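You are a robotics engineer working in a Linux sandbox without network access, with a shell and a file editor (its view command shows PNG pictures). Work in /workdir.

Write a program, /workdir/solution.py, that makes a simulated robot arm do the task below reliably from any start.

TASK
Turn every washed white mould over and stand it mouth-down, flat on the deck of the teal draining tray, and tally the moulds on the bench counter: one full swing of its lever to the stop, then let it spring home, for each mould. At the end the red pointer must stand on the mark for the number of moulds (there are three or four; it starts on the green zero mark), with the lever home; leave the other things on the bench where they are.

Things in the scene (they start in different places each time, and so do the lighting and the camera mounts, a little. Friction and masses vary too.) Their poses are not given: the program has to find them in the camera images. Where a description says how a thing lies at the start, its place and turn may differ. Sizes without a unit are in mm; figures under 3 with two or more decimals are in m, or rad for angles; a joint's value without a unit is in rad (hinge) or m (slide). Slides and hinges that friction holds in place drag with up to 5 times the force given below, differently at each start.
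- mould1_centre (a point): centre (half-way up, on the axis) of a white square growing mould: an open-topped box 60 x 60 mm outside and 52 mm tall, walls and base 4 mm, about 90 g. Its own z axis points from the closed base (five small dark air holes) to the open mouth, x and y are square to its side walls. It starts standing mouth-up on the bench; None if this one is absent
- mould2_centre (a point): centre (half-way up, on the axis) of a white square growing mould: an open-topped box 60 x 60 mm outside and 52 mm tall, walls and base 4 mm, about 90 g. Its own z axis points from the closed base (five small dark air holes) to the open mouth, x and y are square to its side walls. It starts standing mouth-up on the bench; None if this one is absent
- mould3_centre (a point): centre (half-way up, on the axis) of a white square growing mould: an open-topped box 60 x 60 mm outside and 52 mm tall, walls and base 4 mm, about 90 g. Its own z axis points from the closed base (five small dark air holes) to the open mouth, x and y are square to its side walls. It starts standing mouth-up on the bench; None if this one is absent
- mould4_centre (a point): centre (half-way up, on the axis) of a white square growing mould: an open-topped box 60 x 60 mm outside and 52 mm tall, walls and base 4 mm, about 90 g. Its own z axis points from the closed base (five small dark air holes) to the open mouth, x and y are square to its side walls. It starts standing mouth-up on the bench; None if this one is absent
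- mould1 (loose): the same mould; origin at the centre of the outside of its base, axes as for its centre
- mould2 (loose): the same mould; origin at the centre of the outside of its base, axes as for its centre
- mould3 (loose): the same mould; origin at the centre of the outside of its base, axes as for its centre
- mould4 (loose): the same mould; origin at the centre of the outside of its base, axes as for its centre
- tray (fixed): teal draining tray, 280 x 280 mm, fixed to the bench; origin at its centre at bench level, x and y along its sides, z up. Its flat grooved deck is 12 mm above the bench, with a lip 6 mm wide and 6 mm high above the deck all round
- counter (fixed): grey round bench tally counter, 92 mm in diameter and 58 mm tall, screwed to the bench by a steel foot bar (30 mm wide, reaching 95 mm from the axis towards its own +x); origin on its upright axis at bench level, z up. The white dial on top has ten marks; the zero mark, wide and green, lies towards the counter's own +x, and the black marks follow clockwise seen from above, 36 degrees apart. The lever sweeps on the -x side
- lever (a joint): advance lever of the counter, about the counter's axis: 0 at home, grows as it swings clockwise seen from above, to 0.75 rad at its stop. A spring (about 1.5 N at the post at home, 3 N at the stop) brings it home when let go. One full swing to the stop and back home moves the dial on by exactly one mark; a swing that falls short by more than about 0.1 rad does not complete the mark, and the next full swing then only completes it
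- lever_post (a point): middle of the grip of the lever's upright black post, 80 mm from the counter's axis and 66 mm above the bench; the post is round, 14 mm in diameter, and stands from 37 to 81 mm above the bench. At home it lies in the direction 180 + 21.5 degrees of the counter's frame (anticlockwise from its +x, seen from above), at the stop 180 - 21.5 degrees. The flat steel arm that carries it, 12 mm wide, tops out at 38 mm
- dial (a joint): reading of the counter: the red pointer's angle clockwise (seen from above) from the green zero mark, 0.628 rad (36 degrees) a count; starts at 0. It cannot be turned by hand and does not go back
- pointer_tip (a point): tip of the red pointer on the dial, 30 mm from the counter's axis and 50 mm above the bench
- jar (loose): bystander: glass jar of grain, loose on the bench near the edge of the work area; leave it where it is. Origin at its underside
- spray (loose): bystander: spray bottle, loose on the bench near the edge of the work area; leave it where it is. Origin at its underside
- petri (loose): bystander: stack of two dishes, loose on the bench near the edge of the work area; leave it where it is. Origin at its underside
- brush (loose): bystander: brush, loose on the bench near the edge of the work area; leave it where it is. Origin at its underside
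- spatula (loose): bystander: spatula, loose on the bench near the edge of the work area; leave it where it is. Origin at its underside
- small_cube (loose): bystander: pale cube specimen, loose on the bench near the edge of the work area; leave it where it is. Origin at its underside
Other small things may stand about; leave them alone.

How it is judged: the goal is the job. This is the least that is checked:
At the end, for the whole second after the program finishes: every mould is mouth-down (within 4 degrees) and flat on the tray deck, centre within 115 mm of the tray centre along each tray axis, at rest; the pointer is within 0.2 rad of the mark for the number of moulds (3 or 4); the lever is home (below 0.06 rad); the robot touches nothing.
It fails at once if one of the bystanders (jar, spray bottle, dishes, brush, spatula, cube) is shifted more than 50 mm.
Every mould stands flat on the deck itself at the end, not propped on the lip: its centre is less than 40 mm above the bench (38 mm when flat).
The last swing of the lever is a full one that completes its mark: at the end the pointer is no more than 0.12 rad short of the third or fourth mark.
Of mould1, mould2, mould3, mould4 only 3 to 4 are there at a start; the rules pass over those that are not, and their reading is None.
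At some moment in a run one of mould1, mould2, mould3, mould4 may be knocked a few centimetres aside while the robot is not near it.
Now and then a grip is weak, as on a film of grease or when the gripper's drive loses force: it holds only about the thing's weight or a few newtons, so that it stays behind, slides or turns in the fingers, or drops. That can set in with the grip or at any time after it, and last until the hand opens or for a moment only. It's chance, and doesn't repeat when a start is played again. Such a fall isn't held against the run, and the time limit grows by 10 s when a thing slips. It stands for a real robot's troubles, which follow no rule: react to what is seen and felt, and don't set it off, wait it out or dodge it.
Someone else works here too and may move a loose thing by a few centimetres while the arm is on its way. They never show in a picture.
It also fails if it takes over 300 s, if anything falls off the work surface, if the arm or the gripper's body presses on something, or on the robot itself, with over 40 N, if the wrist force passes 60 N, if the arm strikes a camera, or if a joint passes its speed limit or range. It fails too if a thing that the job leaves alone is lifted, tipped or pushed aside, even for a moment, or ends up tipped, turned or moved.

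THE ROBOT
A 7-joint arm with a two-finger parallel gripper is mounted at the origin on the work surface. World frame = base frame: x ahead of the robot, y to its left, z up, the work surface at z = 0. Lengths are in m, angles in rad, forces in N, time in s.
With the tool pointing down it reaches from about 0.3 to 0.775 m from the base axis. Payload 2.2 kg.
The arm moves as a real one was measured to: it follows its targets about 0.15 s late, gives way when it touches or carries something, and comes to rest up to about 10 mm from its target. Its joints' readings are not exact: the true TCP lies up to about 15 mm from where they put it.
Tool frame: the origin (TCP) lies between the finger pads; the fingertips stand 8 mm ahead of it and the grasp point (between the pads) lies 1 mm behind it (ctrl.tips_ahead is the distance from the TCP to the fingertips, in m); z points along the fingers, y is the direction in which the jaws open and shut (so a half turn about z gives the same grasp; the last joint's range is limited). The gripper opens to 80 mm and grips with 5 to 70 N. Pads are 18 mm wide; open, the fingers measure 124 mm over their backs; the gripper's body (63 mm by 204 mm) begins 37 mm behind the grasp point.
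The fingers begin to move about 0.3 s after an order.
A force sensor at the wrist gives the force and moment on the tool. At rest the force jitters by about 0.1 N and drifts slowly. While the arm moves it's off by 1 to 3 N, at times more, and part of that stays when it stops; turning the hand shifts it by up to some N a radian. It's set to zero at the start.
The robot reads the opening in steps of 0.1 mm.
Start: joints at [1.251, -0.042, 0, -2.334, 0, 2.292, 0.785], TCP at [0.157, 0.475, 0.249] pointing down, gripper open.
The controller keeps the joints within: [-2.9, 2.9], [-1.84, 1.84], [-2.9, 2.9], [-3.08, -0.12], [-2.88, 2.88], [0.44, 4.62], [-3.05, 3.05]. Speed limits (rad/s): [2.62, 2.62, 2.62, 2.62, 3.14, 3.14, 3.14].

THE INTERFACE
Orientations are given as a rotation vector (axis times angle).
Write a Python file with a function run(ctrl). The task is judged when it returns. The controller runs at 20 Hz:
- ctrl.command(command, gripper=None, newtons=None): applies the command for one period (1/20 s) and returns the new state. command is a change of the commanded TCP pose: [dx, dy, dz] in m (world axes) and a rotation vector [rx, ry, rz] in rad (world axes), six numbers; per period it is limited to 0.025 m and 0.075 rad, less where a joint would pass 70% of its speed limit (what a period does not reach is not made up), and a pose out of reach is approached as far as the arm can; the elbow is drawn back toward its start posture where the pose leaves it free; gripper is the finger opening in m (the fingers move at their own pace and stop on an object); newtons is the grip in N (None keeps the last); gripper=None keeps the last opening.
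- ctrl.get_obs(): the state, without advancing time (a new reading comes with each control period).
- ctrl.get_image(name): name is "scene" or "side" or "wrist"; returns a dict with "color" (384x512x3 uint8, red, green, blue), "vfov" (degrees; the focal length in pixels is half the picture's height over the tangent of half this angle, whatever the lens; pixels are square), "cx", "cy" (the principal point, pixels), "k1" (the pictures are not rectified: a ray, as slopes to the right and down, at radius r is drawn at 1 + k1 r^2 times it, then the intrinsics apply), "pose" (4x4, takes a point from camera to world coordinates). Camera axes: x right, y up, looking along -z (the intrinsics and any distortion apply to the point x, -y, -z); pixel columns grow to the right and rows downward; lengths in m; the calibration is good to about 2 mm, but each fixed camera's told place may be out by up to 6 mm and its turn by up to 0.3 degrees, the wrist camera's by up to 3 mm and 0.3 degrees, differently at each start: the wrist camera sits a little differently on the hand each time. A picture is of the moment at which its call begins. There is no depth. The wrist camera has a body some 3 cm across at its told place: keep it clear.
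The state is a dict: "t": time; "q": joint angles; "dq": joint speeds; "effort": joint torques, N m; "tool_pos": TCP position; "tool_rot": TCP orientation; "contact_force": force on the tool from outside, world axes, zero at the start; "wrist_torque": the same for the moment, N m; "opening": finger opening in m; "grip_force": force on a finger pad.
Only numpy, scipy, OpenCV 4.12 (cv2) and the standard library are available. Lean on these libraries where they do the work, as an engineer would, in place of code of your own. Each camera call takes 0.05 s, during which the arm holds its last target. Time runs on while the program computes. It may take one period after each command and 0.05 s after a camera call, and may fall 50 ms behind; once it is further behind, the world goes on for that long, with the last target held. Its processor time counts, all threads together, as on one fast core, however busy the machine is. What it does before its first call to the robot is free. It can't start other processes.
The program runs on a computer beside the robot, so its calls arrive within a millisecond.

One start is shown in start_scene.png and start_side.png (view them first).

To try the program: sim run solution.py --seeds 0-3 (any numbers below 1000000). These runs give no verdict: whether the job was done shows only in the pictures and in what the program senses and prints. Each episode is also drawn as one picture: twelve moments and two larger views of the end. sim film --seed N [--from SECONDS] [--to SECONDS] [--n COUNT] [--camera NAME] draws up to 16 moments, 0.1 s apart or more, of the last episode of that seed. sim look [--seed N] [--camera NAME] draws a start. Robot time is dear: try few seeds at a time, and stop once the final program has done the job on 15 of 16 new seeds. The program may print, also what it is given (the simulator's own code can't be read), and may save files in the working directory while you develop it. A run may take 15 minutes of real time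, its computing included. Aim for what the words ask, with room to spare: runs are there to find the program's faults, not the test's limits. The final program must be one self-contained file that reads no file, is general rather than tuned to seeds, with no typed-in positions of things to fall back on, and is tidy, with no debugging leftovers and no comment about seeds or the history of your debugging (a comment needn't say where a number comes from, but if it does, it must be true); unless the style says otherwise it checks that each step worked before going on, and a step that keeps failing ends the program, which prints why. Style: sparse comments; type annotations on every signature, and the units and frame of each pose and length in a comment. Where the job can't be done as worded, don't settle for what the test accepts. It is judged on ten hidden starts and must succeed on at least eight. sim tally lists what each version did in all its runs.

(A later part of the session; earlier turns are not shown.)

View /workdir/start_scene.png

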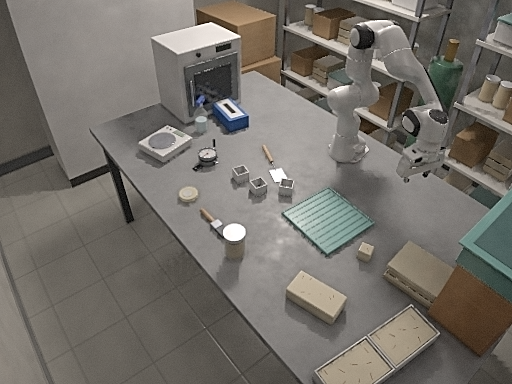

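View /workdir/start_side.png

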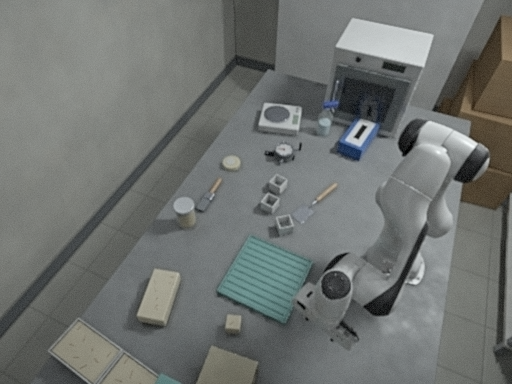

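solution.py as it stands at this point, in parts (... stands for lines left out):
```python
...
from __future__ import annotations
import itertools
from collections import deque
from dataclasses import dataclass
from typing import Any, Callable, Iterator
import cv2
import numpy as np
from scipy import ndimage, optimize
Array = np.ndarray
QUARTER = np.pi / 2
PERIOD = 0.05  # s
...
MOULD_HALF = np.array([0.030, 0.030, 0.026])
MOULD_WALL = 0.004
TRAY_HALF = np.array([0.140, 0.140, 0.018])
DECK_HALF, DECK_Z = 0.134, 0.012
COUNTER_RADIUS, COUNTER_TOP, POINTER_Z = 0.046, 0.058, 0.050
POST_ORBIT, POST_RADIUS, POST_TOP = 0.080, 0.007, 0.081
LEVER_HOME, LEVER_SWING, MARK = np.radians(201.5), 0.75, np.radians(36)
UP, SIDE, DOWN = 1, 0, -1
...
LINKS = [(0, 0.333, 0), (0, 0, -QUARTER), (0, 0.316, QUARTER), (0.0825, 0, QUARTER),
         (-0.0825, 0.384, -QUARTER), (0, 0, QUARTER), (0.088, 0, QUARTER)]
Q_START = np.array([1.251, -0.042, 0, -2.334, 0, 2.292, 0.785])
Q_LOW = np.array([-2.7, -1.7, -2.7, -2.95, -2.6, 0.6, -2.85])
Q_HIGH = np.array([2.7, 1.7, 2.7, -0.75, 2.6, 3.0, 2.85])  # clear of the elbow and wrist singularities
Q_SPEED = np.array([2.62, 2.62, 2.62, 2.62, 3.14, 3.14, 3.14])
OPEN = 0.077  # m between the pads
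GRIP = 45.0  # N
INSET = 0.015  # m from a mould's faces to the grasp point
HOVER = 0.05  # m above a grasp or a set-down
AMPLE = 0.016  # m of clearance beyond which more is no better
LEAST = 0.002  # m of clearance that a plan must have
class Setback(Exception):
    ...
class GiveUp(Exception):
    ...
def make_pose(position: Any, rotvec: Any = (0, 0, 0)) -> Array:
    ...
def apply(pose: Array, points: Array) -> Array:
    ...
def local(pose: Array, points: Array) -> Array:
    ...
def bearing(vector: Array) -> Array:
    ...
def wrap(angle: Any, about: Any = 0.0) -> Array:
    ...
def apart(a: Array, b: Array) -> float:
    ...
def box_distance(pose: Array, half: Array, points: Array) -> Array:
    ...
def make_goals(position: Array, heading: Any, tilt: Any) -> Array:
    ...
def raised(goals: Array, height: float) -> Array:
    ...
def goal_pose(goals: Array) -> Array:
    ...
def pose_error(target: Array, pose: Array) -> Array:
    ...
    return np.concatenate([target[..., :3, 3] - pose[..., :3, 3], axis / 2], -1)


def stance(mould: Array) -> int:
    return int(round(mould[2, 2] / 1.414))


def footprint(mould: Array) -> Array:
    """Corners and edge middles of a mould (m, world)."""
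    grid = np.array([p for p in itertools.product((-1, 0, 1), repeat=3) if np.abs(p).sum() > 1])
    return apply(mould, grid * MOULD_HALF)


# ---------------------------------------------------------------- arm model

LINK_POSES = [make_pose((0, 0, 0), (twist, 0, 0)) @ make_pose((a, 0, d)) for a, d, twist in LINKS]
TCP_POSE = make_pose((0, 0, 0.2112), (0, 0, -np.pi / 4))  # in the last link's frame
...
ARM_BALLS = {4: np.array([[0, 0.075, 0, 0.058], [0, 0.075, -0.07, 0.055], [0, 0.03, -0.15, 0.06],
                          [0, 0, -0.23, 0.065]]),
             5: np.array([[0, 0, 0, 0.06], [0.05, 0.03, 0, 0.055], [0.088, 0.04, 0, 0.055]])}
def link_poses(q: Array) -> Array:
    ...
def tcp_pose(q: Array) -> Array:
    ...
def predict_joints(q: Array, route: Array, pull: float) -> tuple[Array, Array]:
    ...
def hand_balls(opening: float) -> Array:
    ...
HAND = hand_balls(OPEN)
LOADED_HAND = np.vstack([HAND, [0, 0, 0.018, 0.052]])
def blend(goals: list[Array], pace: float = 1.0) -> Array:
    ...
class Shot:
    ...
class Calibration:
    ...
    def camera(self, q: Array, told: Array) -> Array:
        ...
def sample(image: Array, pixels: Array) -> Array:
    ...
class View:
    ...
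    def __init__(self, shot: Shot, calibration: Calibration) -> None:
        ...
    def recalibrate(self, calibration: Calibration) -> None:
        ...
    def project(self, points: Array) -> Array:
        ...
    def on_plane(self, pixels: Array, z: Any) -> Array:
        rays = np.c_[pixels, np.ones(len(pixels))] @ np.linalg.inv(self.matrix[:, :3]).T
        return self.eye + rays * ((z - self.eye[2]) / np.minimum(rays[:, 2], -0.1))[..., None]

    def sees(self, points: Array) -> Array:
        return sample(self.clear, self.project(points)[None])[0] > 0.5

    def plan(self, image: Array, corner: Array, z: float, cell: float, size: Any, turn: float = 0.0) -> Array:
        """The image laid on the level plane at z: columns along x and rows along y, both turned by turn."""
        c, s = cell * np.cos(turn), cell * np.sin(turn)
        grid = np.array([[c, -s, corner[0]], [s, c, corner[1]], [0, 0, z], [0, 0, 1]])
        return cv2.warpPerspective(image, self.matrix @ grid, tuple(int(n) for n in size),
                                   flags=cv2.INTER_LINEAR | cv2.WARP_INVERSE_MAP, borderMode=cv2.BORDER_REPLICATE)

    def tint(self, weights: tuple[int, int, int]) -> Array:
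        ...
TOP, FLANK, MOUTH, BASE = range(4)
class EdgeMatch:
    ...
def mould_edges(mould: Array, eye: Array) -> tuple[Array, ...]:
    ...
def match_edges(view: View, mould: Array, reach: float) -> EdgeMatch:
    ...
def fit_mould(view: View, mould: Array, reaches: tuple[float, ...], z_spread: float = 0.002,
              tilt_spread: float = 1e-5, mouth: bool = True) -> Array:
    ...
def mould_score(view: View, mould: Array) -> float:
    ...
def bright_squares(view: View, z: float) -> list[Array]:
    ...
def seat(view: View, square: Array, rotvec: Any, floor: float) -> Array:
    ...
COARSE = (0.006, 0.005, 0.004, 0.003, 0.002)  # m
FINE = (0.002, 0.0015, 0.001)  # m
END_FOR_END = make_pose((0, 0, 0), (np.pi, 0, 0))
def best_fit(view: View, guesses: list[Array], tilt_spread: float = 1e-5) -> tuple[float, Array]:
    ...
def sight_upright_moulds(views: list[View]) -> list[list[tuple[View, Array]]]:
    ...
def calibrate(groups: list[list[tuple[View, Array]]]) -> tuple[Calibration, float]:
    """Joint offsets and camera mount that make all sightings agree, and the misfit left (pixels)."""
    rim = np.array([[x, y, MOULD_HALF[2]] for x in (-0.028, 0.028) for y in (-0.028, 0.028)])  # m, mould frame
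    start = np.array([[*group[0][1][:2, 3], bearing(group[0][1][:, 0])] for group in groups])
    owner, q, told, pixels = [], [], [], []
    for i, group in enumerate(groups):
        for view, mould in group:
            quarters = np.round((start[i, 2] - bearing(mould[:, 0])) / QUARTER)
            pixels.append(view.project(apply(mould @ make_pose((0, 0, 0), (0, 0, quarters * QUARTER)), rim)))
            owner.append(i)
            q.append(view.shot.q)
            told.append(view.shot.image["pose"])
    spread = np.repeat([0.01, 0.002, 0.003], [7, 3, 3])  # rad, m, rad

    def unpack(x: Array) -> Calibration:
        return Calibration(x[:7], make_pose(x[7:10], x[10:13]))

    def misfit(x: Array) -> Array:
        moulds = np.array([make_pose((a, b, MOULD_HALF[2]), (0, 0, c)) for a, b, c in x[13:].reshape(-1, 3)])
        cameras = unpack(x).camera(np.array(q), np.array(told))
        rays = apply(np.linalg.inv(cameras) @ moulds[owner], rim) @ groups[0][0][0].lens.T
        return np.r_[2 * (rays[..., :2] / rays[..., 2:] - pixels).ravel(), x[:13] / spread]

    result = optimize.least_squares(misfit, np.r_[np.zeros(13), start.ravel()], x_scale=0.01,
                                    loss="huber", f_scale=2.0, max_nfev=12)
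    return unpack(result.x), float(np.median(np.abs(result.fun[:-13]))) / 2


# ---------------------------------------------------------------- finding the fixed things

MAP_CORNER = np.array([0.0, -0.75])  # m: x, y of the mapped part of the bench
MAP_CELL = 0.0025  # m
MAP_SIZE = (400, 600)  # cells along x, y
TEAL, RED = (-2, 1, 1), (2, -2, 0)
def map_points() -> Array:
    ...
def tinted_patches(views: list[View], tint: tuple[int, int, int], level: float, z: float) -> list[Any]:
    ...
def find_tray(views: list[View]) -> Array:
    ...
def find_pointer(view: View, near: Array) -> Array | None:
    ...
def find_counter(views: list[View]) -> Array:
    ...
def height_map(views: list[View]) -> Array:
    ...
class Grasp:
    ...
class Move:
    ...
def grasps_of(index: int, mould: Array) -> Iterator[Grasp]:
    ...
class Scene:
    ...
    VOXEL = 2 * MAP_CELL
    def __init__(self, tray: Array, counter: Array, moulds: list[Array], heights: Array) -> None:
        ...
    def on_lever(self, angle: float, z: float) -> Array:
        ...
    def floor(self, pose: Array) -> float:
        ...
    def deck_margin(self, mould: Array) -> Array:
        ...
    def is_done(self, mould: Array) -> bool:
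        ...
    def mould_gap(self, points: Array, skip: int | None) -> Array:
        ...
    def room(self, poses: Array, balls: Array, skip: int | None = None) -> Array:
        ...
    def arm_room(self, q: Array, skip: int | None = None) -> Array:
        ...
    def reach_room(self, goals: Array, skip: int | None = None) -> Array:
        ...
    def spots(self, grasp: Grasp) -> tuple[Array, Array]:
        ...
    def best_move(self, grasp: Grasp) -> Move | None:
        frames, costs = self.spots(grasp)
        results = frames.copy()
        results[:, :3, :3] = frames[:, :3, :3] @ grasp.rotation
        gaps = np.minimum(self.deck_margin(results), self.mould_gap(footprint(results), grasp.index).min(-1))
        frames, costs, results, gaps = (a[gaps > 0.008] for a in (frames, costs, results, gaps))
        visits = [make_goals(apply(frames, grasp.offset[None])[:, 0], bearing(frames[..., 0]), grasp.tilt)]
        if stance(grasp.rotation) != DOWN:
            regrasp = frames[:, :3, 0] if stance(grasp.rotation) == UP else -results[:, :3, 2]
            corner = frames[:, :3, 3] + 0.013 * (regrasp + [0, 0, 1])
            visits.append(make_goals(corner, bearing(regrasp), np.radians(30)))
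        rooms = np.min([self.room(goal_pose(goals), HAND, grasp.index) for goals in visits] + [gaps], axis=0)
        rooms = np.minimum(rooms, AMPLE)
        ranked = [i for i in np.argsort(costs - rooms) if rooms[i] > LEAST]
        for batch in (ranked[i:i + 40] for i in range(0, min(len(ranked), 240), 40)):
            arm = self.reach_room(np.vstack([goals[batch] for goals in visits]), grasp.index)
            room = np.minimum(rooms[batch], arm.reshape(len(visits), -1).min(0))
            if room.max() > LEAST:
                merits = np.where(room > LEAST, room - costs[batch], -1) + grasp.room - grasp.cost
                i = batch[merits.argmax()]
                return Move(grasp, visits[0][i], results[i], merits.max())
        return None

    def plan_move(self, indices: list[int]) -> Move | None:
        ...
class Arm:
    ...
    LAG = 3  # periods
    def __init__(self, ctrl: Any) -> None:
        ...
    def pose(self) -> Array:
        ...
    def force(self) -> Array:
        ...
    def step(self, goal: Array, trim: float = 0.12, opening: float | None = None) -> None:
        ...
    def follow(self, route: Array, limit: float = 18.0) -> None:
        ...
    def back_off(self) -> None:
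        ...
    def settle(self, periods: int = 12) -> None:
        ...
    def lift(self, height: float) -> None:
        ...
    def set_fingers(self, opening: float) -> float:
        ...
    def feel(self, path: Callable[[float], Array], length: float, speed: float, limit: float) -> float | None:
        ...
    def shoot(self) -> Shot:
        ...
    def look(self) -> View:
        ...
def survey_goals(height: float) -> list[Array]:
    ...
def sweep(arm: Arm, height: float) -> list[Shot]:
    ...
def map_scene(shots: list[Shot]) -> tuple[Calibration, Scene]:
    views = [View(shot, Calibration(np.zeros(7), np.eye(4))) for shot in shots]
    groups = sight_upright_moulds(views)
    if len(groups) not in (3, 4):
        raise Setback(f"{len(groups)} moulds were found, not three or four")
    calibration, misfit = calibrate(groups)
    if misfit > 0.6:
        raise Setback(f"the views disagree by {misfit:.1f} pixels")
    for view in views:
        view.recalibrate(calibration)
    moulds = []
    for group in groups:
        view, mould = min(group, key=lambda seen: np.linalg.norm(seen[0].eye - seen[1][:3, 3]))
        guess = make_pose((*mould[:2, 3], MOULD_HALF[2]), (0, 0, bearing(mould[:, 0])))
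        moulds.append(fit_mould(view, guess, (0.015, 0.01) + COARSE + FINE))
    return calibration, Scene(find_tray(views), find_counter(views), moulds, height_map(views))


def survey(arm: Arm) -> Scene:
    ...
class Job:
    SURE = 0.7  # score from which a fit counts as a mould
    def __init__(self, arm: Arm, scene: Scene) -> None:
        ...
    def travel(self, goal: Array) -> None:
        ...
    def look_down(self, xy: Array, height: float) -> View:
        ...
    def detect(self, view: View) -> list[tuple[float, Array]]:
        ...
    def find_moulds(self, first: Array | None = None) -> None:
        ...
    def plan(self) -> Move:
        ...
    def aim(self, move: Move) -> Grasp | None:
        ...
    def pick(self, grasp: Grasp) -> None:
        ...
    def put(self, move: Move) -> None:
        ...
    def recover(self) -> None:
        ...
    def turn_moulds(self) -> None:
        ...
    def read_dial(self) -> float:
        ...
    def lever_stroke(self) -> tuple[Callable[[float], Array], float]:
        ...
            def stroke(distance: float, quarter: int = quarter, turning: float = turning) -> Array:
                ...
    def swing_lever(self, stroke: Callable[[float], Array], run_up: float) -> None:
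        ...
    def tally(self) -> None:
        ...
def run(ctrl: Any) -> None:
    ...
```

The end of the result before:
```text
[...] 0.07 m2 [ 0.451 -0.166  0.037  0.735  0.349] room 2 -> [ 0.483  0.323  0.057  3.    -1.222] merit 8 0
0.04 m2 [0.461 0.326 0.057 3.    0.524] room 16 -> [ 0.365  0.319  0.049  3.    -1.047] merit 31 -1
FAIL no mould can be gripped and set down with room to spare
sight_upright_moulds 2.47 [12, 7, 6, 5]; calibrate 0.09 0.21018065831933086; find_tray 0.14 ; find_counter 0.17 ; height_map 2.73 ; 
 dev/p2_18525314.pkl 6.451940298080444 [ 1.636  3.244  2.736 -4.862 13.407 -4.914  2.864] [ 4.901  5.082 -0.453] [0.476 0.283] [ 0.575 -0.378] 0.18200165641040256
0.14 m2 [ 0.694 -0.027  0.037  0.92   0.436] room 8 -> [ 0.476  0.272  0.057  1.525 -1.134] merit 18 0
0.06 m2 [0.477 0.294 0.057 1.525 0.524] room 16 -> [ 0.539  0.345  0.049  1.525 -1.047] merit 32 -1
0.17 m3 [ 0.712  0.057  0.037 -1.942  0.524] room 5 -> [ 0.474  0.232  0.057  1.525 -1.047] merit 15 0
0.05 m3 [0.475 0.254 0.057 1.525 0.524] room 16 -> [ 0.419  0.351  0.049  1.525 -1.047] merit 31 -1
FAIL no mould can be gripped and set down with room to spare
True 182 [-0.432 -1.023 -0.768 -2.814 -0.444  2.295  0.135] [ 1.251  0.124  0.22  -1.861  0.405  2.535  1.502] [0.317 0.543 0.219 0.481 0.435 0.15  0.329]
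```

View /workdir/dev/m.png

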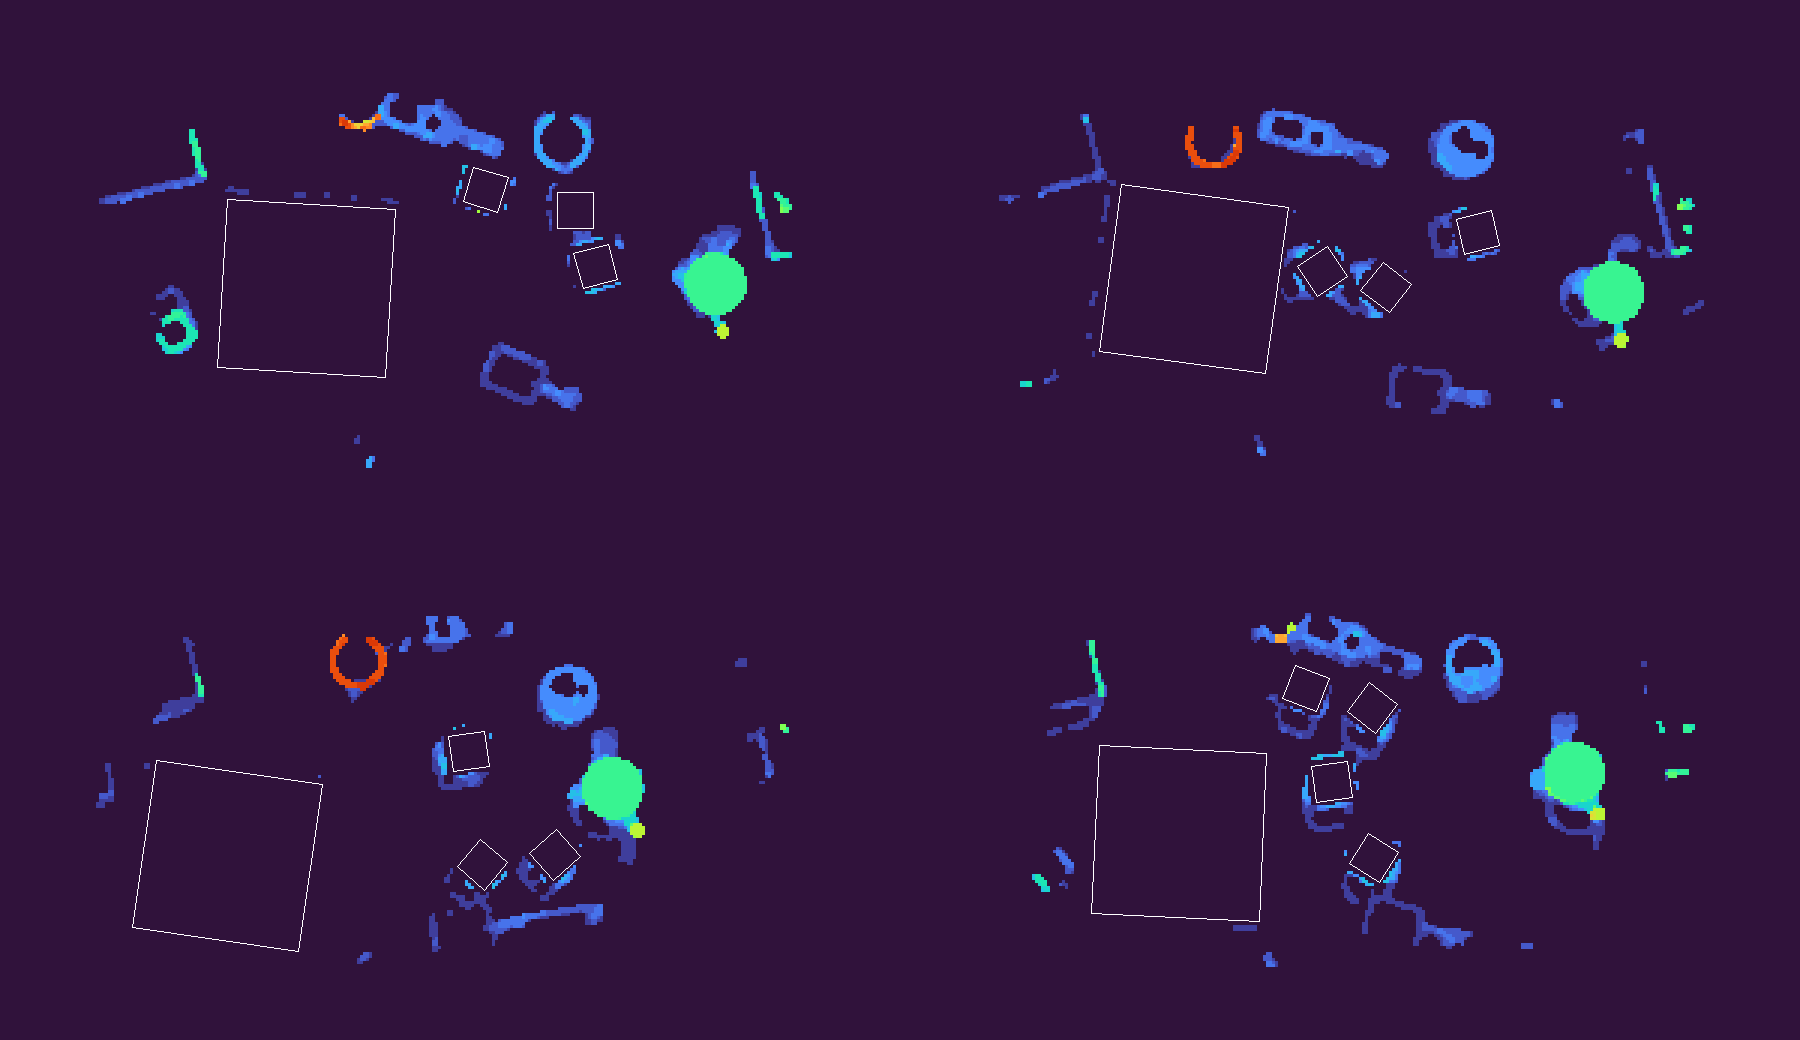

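```bash
cd /workdir; python3 - <<'E'
s=open('solution.py').read()
def rep(a,b):
    global s
    assert s.count(a)==1,a
    s=s.replace(a,b)
rep('''start.ravel()], x_scale=0.01,
                                    loss="huber", f_scale=2.0, max_nfev=12)''','''start.ravel()], method="lm")''')
rep('''    def plan(self, image: Array, corner''','''    def ignore(self, points: Array) -> None:
        """Mask out the outline of a convex thing with these corners."""
        cv2.fillConvexPoly(self.clear, cv2.convexHull(np.int32(self.project(points).clip(-2000, 2000))), 0)

    def plan(self, image: Array, corner''')
rep('''    return calibration, Scene(find_tray(views), find_counter(views), moulds, height_map(views))''','''    tray, counter = find_tray(views), find_counter(views)
    boxes = [(mould, MOULD_HALF) for mould in moulds] + [(tray @ make_pose((0, 0, 0.009)), TRAY_HALF * [1, 1, 0.5])]
    for view, (pose, half) in itertools.product(views, boxes):
        view.ignore(apply(pose, OUTLINE * (half + [0.005, 0.005, 0.002])))
    return calibration, Scene(tray, counter, moulds, height_map(views))''')
rep('''def footprint(mould: Array) -> Array:
    """Corners and edge middles of a mould (m, world)."""
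    grid = np.array([p for p in itertools.product((-1, 0, 1), repeat=3) if np.abs(p).sum() > 1])
    return apply(mould, grid * MOULD_HALF)''','''OUTLINE = np.array([p for p in itertools.product((-1, 0, 1), repeat=3) if np.abs(p).sum() > 1])


def footprint(mould: Array) -> Array:
    """Corners and edge middles of a mould (m, world)."""
    return apply(mould, OUTLINE * MOULD_HALF)''')
rep("bearing(regrasp), np.radians(30)","bearing(regrasp), np.radians(25)")
open('solution.py','w').write(s)
E
OMP_NUM_THREADS=1 python3 dev/t1.py dev/p2*.pkl
```

View /workdir/dev/m.png

```text
sight_upright_moulds 2.16 [8, 8, 6]; calibrate 0.05 0.12000105669338268; find_tray 0.15 ; find_counter 0.17 ; height_map 2.35 ; 
 dev/p2_18488660.pkl 5.695405721664429 [-0.     8.816  5.187 -3.976 18.621 -3.518 -0.097] [-0.214  0.89  -0.261] [0.511 0.244] [ 0.519 -0.442] -0.23283842389336046
0.11 m2 [ 0.691 -0.059  0.037 -0.291  0.436] room 16 -> [ 0.51   0.233  0.057  1.525 -1.134] merit 26 0
0.05 m2 [0.511 0.255 0.057 1.525 0.524] room 16 -> [ 0.454  0.311  0.049  1.525 -1.047] merit 32 -1
0.08 m0 [ 0.658 -0.204  0.038  0.017  0.436] room 16 -> [ 0.509  0.213  0.057  1.525 -1.134] merit 24 0
0.05 m0 [0.51  0.235 0.057 1.525 0.524] room 16 -> [ 0.574  0.306  0.049  1.525 -1.047] merit 32 -1
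0.06 m1 [ 0.554 -0.254  0.037 -1.31   0.524] room 16 -> [ 0.509  0.213  0.057  1.525 -1.047] merit 24 0
0.13 m1 [0.51  0.235 0.057 1.525 0.524] room 16 -> [ 0.567  0.166  0.049  1.525 -1.047] merit 27 -1
[ 0.447 -0.48   0.064  1.863  0.   ] [ 0.444 -0.411  0.064  0.988  0.   ]
sight_upright_moulds 2.34 [11, 7, 9]; calibrate 0.05 0.1023408248881168; find_tray 0.14 ; find_counter 0.18 ; height_map 2.36 ; 
 dev/p2_18499681.pkl 5.827983379364014 [-0.     9.409  4.729 -3.606 17.882 -3.017 -1.59 ] [-0.008  1.015  0.011] [0.526 0.263] [ 0.503 -0.442] -0.23386798975629572
0.10 m0 [0.552 0.056 0.037 0.592 0.524] room 16 -> [ 0.524  0.252  0.057  1.438 -1.047] merit 29 0
0.04 m0 [0.527 0.274 0.057 1.438 0.524] room 16 -> [ 0.475  0.336  0.049  1.438 -1.047] merit 32 -1
0.08 m1 [ 0.522 -0.047  0.037  0.897  0.524] room 15 -> [ 0.522  0.233  0.057  1.438 -1.047] merit 26 0
0.04 m1 [0.525 0.254 0.057 1.438 0.524] room 16 -> [ 0.594  0.32   0.049  1.438 -1.047] merit 32 -1
0.06 m2 [ 0.609 -0.226  0.037 -1.328  0.524] room 16 -> [ 0.522  0.233  0.057  1.438 -1.047] merit 24 0
0.12 m2 [0.525 0.254 0.057 1.438 0.524] room 16 -> [ 0.576  0.181  0.049  1.438 -1.047] merit 27 -1
[ 0.431 -0.48   0.064  1.862  0.   ] [ 0.428 -0.411  0.064  0.987  0.   ]
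sight_upright_moulds 2.12 [13, 6, 6]; calibrate 0.06 0.11295494974005038; find_tray 0.11 ; find_counter 0.17 ; height_map 2.37 ; 
 dev/p2_18512011.pkl 5.705315589904785 [ 0.     7.787  5.648 -4.95  18.273 -2.633 -1.81 ] [0.166 0.763 1.34 ] [0.43  0.374] [ 0.543 -0.272] 0.15008149549563116
0.11 m1 [ 0.427 -0.041  0.037  0.874  0.524] room 15 -> [ 0.441  0.373  0.057  3.009 -1.047] merit 25 0
0.05 m1 [0.419 0.376 0.057 3.009 0.524] room 16 -> [ 0.374  0.443  0.049  3.009 -1.047] merit 32 -1
0.08 m0 [ 0.621 -0.027  0.037  0.144  0.349] room 15 -> [ 0.461  0.37   0.057  3.009 -1.222] merit 23 0
0.04 m0 [0.439 0.373 0.057 3.009 0.524] room 16 -> [ 0.358  0.324  0.049  3.009 -1.047] merit 32 -1
0.06 m2 [ 0.422 -0.184  0.037 -2.406  0.524] room 14 -> [ 0.461  0.37   0.057  3.009 -1.047] merit 22 0
0.12 m2 [0.439 0.373 0.057 3.009 0.524] room 16 -> [ 0.497  0.305  0.049  3.009 -1.047] merit 27 -1
[ 0.491 -0.335  0.064  2.246  0.   ] [ 0.462 -0.272  0.064  1.371  0.   ]
sight_upright_moulds 2.33 [12, 7, 6, 5]; calibrate 0.07 0.11942094195504183; find_tray 0.16 ; find_counter 0.20 ; height_map 2.35 ; 
 dev/p2_18525314.pkl 5.997980117797852 [ 0.     6.916  5.23  -4.949 18.132 -3.049 -0.136] [-0.022  0.811  1.922] [0.469 0.289] [ 0.572 -0.372] 0.18549353338062008
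0.12 m0 [0.571 0.037 0.037 0.14  0.349] room 16 -> [ 0.468  0.258  0.057  1.53  -1.222] merit 26 0
0.06 m0 [0.469 0.28  0.057 1.53  0.524] room 16 -> [ 0.532  0.352  0.049  1.53  -1.047] merit 32 -1
0.10 m1 [ 0.422 -0.048  0.037 -2.132  0.524] room 16 -> [ 0.468  0.258  0.057  1.53  -1.047] merit 26 0
0.13 m1 [0.469 0.28  0.057 1.53  0.524] room 16 -> [ 0.411  0.337  0.049  1.53  -1.047] merit 29 -1
0.07 m2 [ 0.671 -0.044  0.037 -2.218  0.524] room 16 -> [ 0.467  0.238  0.057  1.53  -1.047] merit 25 0
0.13 m2 [0.468 0.26  0.057 1.53  0.524] room 16 -> [ 0.406  0.217  0.049  1.53  -1.047] merit 26 -1
0.17 m3 [ 0.707  0.065  0.037 -1.938  0.524] room 15 -> [ 0.546  0.195  0.057  1.53  -1.047] merit 23 0
0.05 m3 [0.546 0.217 0.057 1.53  0.436] room 16 -> [ 0.526  0.212  0.049  1.53  -1.134] merit 25 -1
[ 0.521 -0.436  0.064  2.281  0.   ] [ 0.49  -0.374  0.064  1.406  0.   ]
True 182 [-0.432 -1.023 -0.768 -2.814 -0.444  2.295  0.135] [ 1.251  0.124  0.22  -1.861  0.405  2.535  1.502] [0.317 0.543 0.219 0.481 0.435 0.15  0.329]
```

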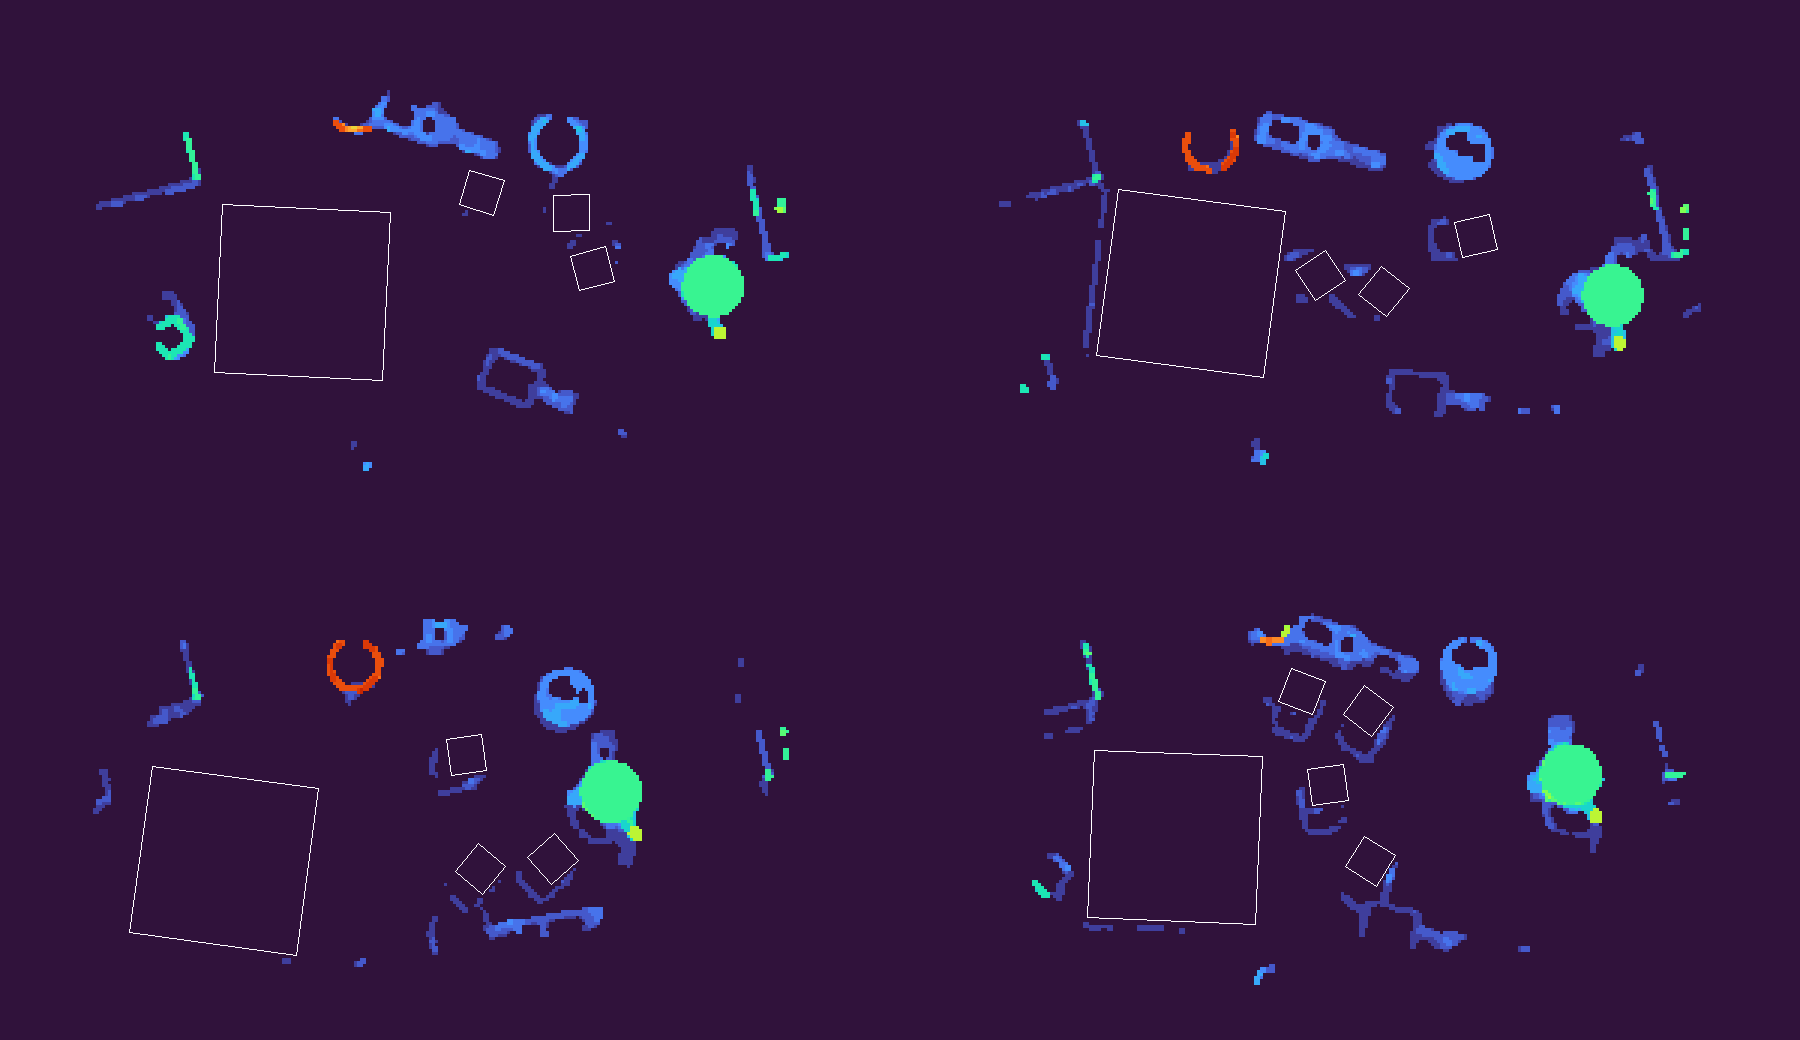

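```bash
cd /workdir; cat > dev/go.sh <<'E'
cd /workdir; cat solution.py dev/tail.py > dev/run.py; sim run dev/run.py --seeds $1
E
time sh dev/go.sh 1
```

```text
seed 1: ran (159.67 s, 8.87 s of it while the program computed)
  peaks (forces smoothed over 0.04 s; joint_speed as a share of its limit): {'wrist_N': 12.68, 'joint_speed': 0.64}; upsets: ['mould3 knocked at 44.2 s']
  printed:
    cal [ 0.     8.226  4.6   -3.69  16.964 -3.292  0.032] [0.844 0.953 1.331] tray [0.442 0.318] counter [ 0.459 -0.281] [array([0.558, 0.113, 0.026]), array([ 0.458, -0.032,  0.026]), array([ 0.57 , -0.151,  0.026]), array([ 0.435, -0.134,  0.026])]
    [11.3] plan m1 [ 0.448 -0.02   0.037  2.249  0.524] room 16 -> [ 0.444  0.308  0.057  1.751 -1.047] merit 27 cpu 0.12
    [19.5] aim [ 2.984 -1.459  1.223 -1.492  0.   ] sc 0.94 cpu 0.13
    [27.4]  feel 0.033 0.042 [-1.691 -5.027 10.545] err [ 1.44   0.965 -4.834  3.357 -2.676  1.17 ] grip 45.0 0.059739999999999994
    [28.6] plan m1 [0.44  0.329 0.057 1.751 0.524] room 16 -> [ 0.49   0.393  0.049  1.751 -1.047] merit 32 cpu 0.06
    [31.7] aim [-0.716 -2.147  1.95  32.943 -0.   ] sc 0.70 cpu 0.13
    [38.7]  feel 0.0315 0.042 [ 0.238 -2.752  2.523] err [ 2.331  1.68  -4.771  8.407 -4.899  3.183] grip 44.9 0.059739999999999994
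    [41.5] detect ['0.92 -1@[485. 405.  40.] t0'] cpu 0.28
    [42.7] detect ['0.99 1@[559. 110.  27.] t0'] cpu 0.31
    [44.1] detect ['0.98 1@[ 435. -138.   26.] t0', '0.92 1@[ 570. -155.   27.] t0'] cpu 0.35
    [44.1] plan m0 [ 0.564  0.096  0.038 -1.229  0.349] room 15 -> [ 0.452  0.268  0.057  1.751 -1.222] merit 25 cpu 0.27
    [49.1] aim [1.816 3.72  0.637 4.643 0.   ] sc 0.91 cpu 0.18
    [63.4]  feel 0.033 0.042 [-2.761 -6.246 10.054] err [ 0.092  0.697 -5.451 -5.281  1.188  1.766] grip 45.0 0.059739999999999994
    [64.6] plan m0 [0.448 0.29  0.057 1.751 0.524] room 16 -> [ 0.372  0.372  0.049  1.751 -1.047] merit 31 cpu 0.03
    [68.1] aim [ -1.321   0.013   1.776 -12.747  -0.   ] sc 0.77 cpu 0.16
    [76.1]  feel 0.0345 0.042 [-4.249 -3.891  7.784] err [ 1.223  1.219 -6.114  0.334 -1.677  1.169] grip 44.9 0.059739999999999994
    [78.9] detect ['0.92 -1@[368. 385.  39.] t0', '0.96 -1@[485. 405.  40.] t0'] cpu 0.44
    [81.1] detect ['0.93 1@[531. -97.  26.] t0', '0.97 1@[ 435. -137.   26.] t0'] cpu 0.38
    [81.1] plan m2 [ 0.545 -0.102  0.037 -0.349  0.524] room 16 -> [ 0.452  0.268  0.057  1.751 -1.047] merit 24 cpu 0.07
    [84.9] aim [ 0.746  3.512  1.194  0.347 -0.   ] sc 0.86 cpu 0.13
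    [96.3]  feel 0.033 0.042 [-4.33  -5.023 11.559] err [ 1.254  0.815 -4.98   5.102  0.43  -0.171] grip 44.9 0.059739999999999994
    [97.4] plan m2 [0.448 0.29  0.057 1.751 0.524] room 16 -> [ 0.515  0.255  0.049  1.751 -1.047] merit 26 cpu 0.07
    101 s: the mould is not where it was
    [103.2] detect ['0.94 -1@[368. 384.  39.] t0', '1.00 0@[450. 275.  43.] t0', '0.92 -1@[485. 405.  40.] t0'] cpu 0.40
    [103.9] detect ['0.94 -1@[368. 384.  39.] t0', '0.95 0@[450. 275.  43.] t0', '0.93 -1@[485. 405.  40.] t0'] cpu 0.36
    [106.0] detect ['0.98 1@[ 435. -137.   26.] t0', '0.71 -1@[ 459. -283.   27.] t0'] cpu 0.29
    [106.0] plan m0 [0.447 0.286 0.058 1.796 0.524] room 16 -> [ 0.515  0.255  0.049  1.751 -1.047] merit 26 cpu 0.11
    109 s: the mould is not where it was
    [111.3] detect ['0.94 -1@[368. 384.  39.] t0', '1.00 0@[450. 275.  43.] t0', '0.94 -1@[485. 405.  40.] t0'] cpu 0.42
    [112.1] detect ['0.94 -1@[368. 384.  39.] t0', '0.95 0@[450. 275.  43.] t0', '0.93 -1@[485. 405.  40.] t0'] cpu 0.50
    [114.3] detect ['0.98 1@[ 435. -138.   27.] t0', '0.70 -1@[ 461. -283.   27.] t0'] cpu 0.28
    [114.3] plan m0 [0.447 0.285 0.058 1.796 0.524] room 16 -> [ 0.515  0.255  0.049  1.751 -1.047] merit 26 cpu 0.11
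    117 s: the mould is not where it was
    [119.6] detect ['0.93 -1@[368. 384.  39.] t0', '1.00 0@[450. 275.  43.] t0', '0.94 -1@[485. 405.  40.] t0'] cpu 0.28
    [120.3] detect ['0.94 -1@[368. 384.  39.] t0', '0.95 0@[450. 275.  43.] t0', '0.93 -1@[485. 405.  40.] t0'] cpu 0.47
    [122.4] detect ['0.98 1@[ 435. -138.   26.] t0'] cpu 0.29
    [122.4] plan m0 [0.447 0.285 0.058 1.792 0.524] room 16 -> [ 0.515  0.255  0.049  1.751 -1.047] merit 26 cpu 0.11
    125 s: the mould is not where it was
    [127.8] detect ['0.94 -1@[368. 384.  39.] t0', '1.00 0@[450. 275.  43.] t0', '0.94 -1@[485. 405.  40.] t0'] cpu 0.37
    [128.5] detect ['0.95 -1@[368. 384.  39.] t0', '0.95 0@[450. 275.  43.] t0', '0.94 -1@[485. 405.  39.] t0'] cpu 0.49
    [130.7] detect ['0.98 1@[ 435. -137.   26.] t0'] cpu 0.31
    [130.7] plan m0 [0.447 0.286 0.058 1.793 0.524] room 16 -> [ 0.515  0.255  0.049  1.751 -1.047] merit 26 cpu 0.11
    133 s: the mould is not where it was
    [136.1] detect ['0.94 -1@[368. 384.  39.] t0', '1.00 0@[450. 275.  43.] t0', '0.94 -1@[485. 405.  40.] t0'] cpu 0.36
    [136.8] detect ['0.95 -1@[368. 384.  39.] t0', '0.96 0@[450. 275.  43.] t0', '0.94 -1@[485. 405.  39.] t0'] cpu 0.55
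    [139.0] detect ['0.98 1@[ 435. -138.   26.] t0'] cpu 0.30
    [139.0] plan m0 [0.447 0.285 0.058 1.793 0.524] room 16 -> [ 0.515  0.255  0.049  1.751 -1.047] merit 26 cpu 0.10
    142 s: the mould is not where it was
    [144.4] detect ['0.93 -1@[368. 384.  39.] t0', '1.00 0@[450. 275.  43.] t0', '0.94 -1@[485. 405.  40.] t0'] cpu 0.44
    [145.2] detect ['0.95 -1@[368. 384.  39.] t0', '0.95 0@[450. 275.  43.] t0', '0.94 -1@[485. 405.  40.] t0'] cpu 0.53
    [147.4] detect ['0.98 1@[ 435. -137.   26.] t0'] cpu 0.26
    [147.4] plan m0 [0.447 0.286 0.058 1.794 0.524] room 16 -> [ 0.515  0.255  0.049  1.751 -1.047] merit 26 cpu 0.08
    150 s: the mould is not where it was
    [152.7] detect ['0.94 -1@[368. 384.  39.] t0', '1.00 0@[450. 275.  43.] t0', '0.93 -1@[485. 405.  40.] t0'] cpu 0.36
    [153.5] detect ['0.95 -1@[368. 384.  39.] t0', '0.95 0@[450. 275.  43.] t0', '0.94 -1@[485. 405.  40.] t0'] cpu 0.46
    [155.6] detect ['0.98 1@[ 435. -138.   26.] t0', '0.72 0@[316. -64.  38.] t17'] cpu 0.21
    [155.6] plan m0 [0.447 0.285 0.058 1.793 0.524] room 16 -> [ 0.515  0.255  0.049  1.751 -1.047] merit 26 cpu 0.08
    158 s: the mould is not where it was
    stopped: turning the moulds keeps failing
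    /workdir/dev/r_21931576.pkl
seed 1 drawn, picture: /workdir/pics/film_7_1.png
1 run

real	3m18.531s
user	0m0.048s
sys	0m0.016s
```

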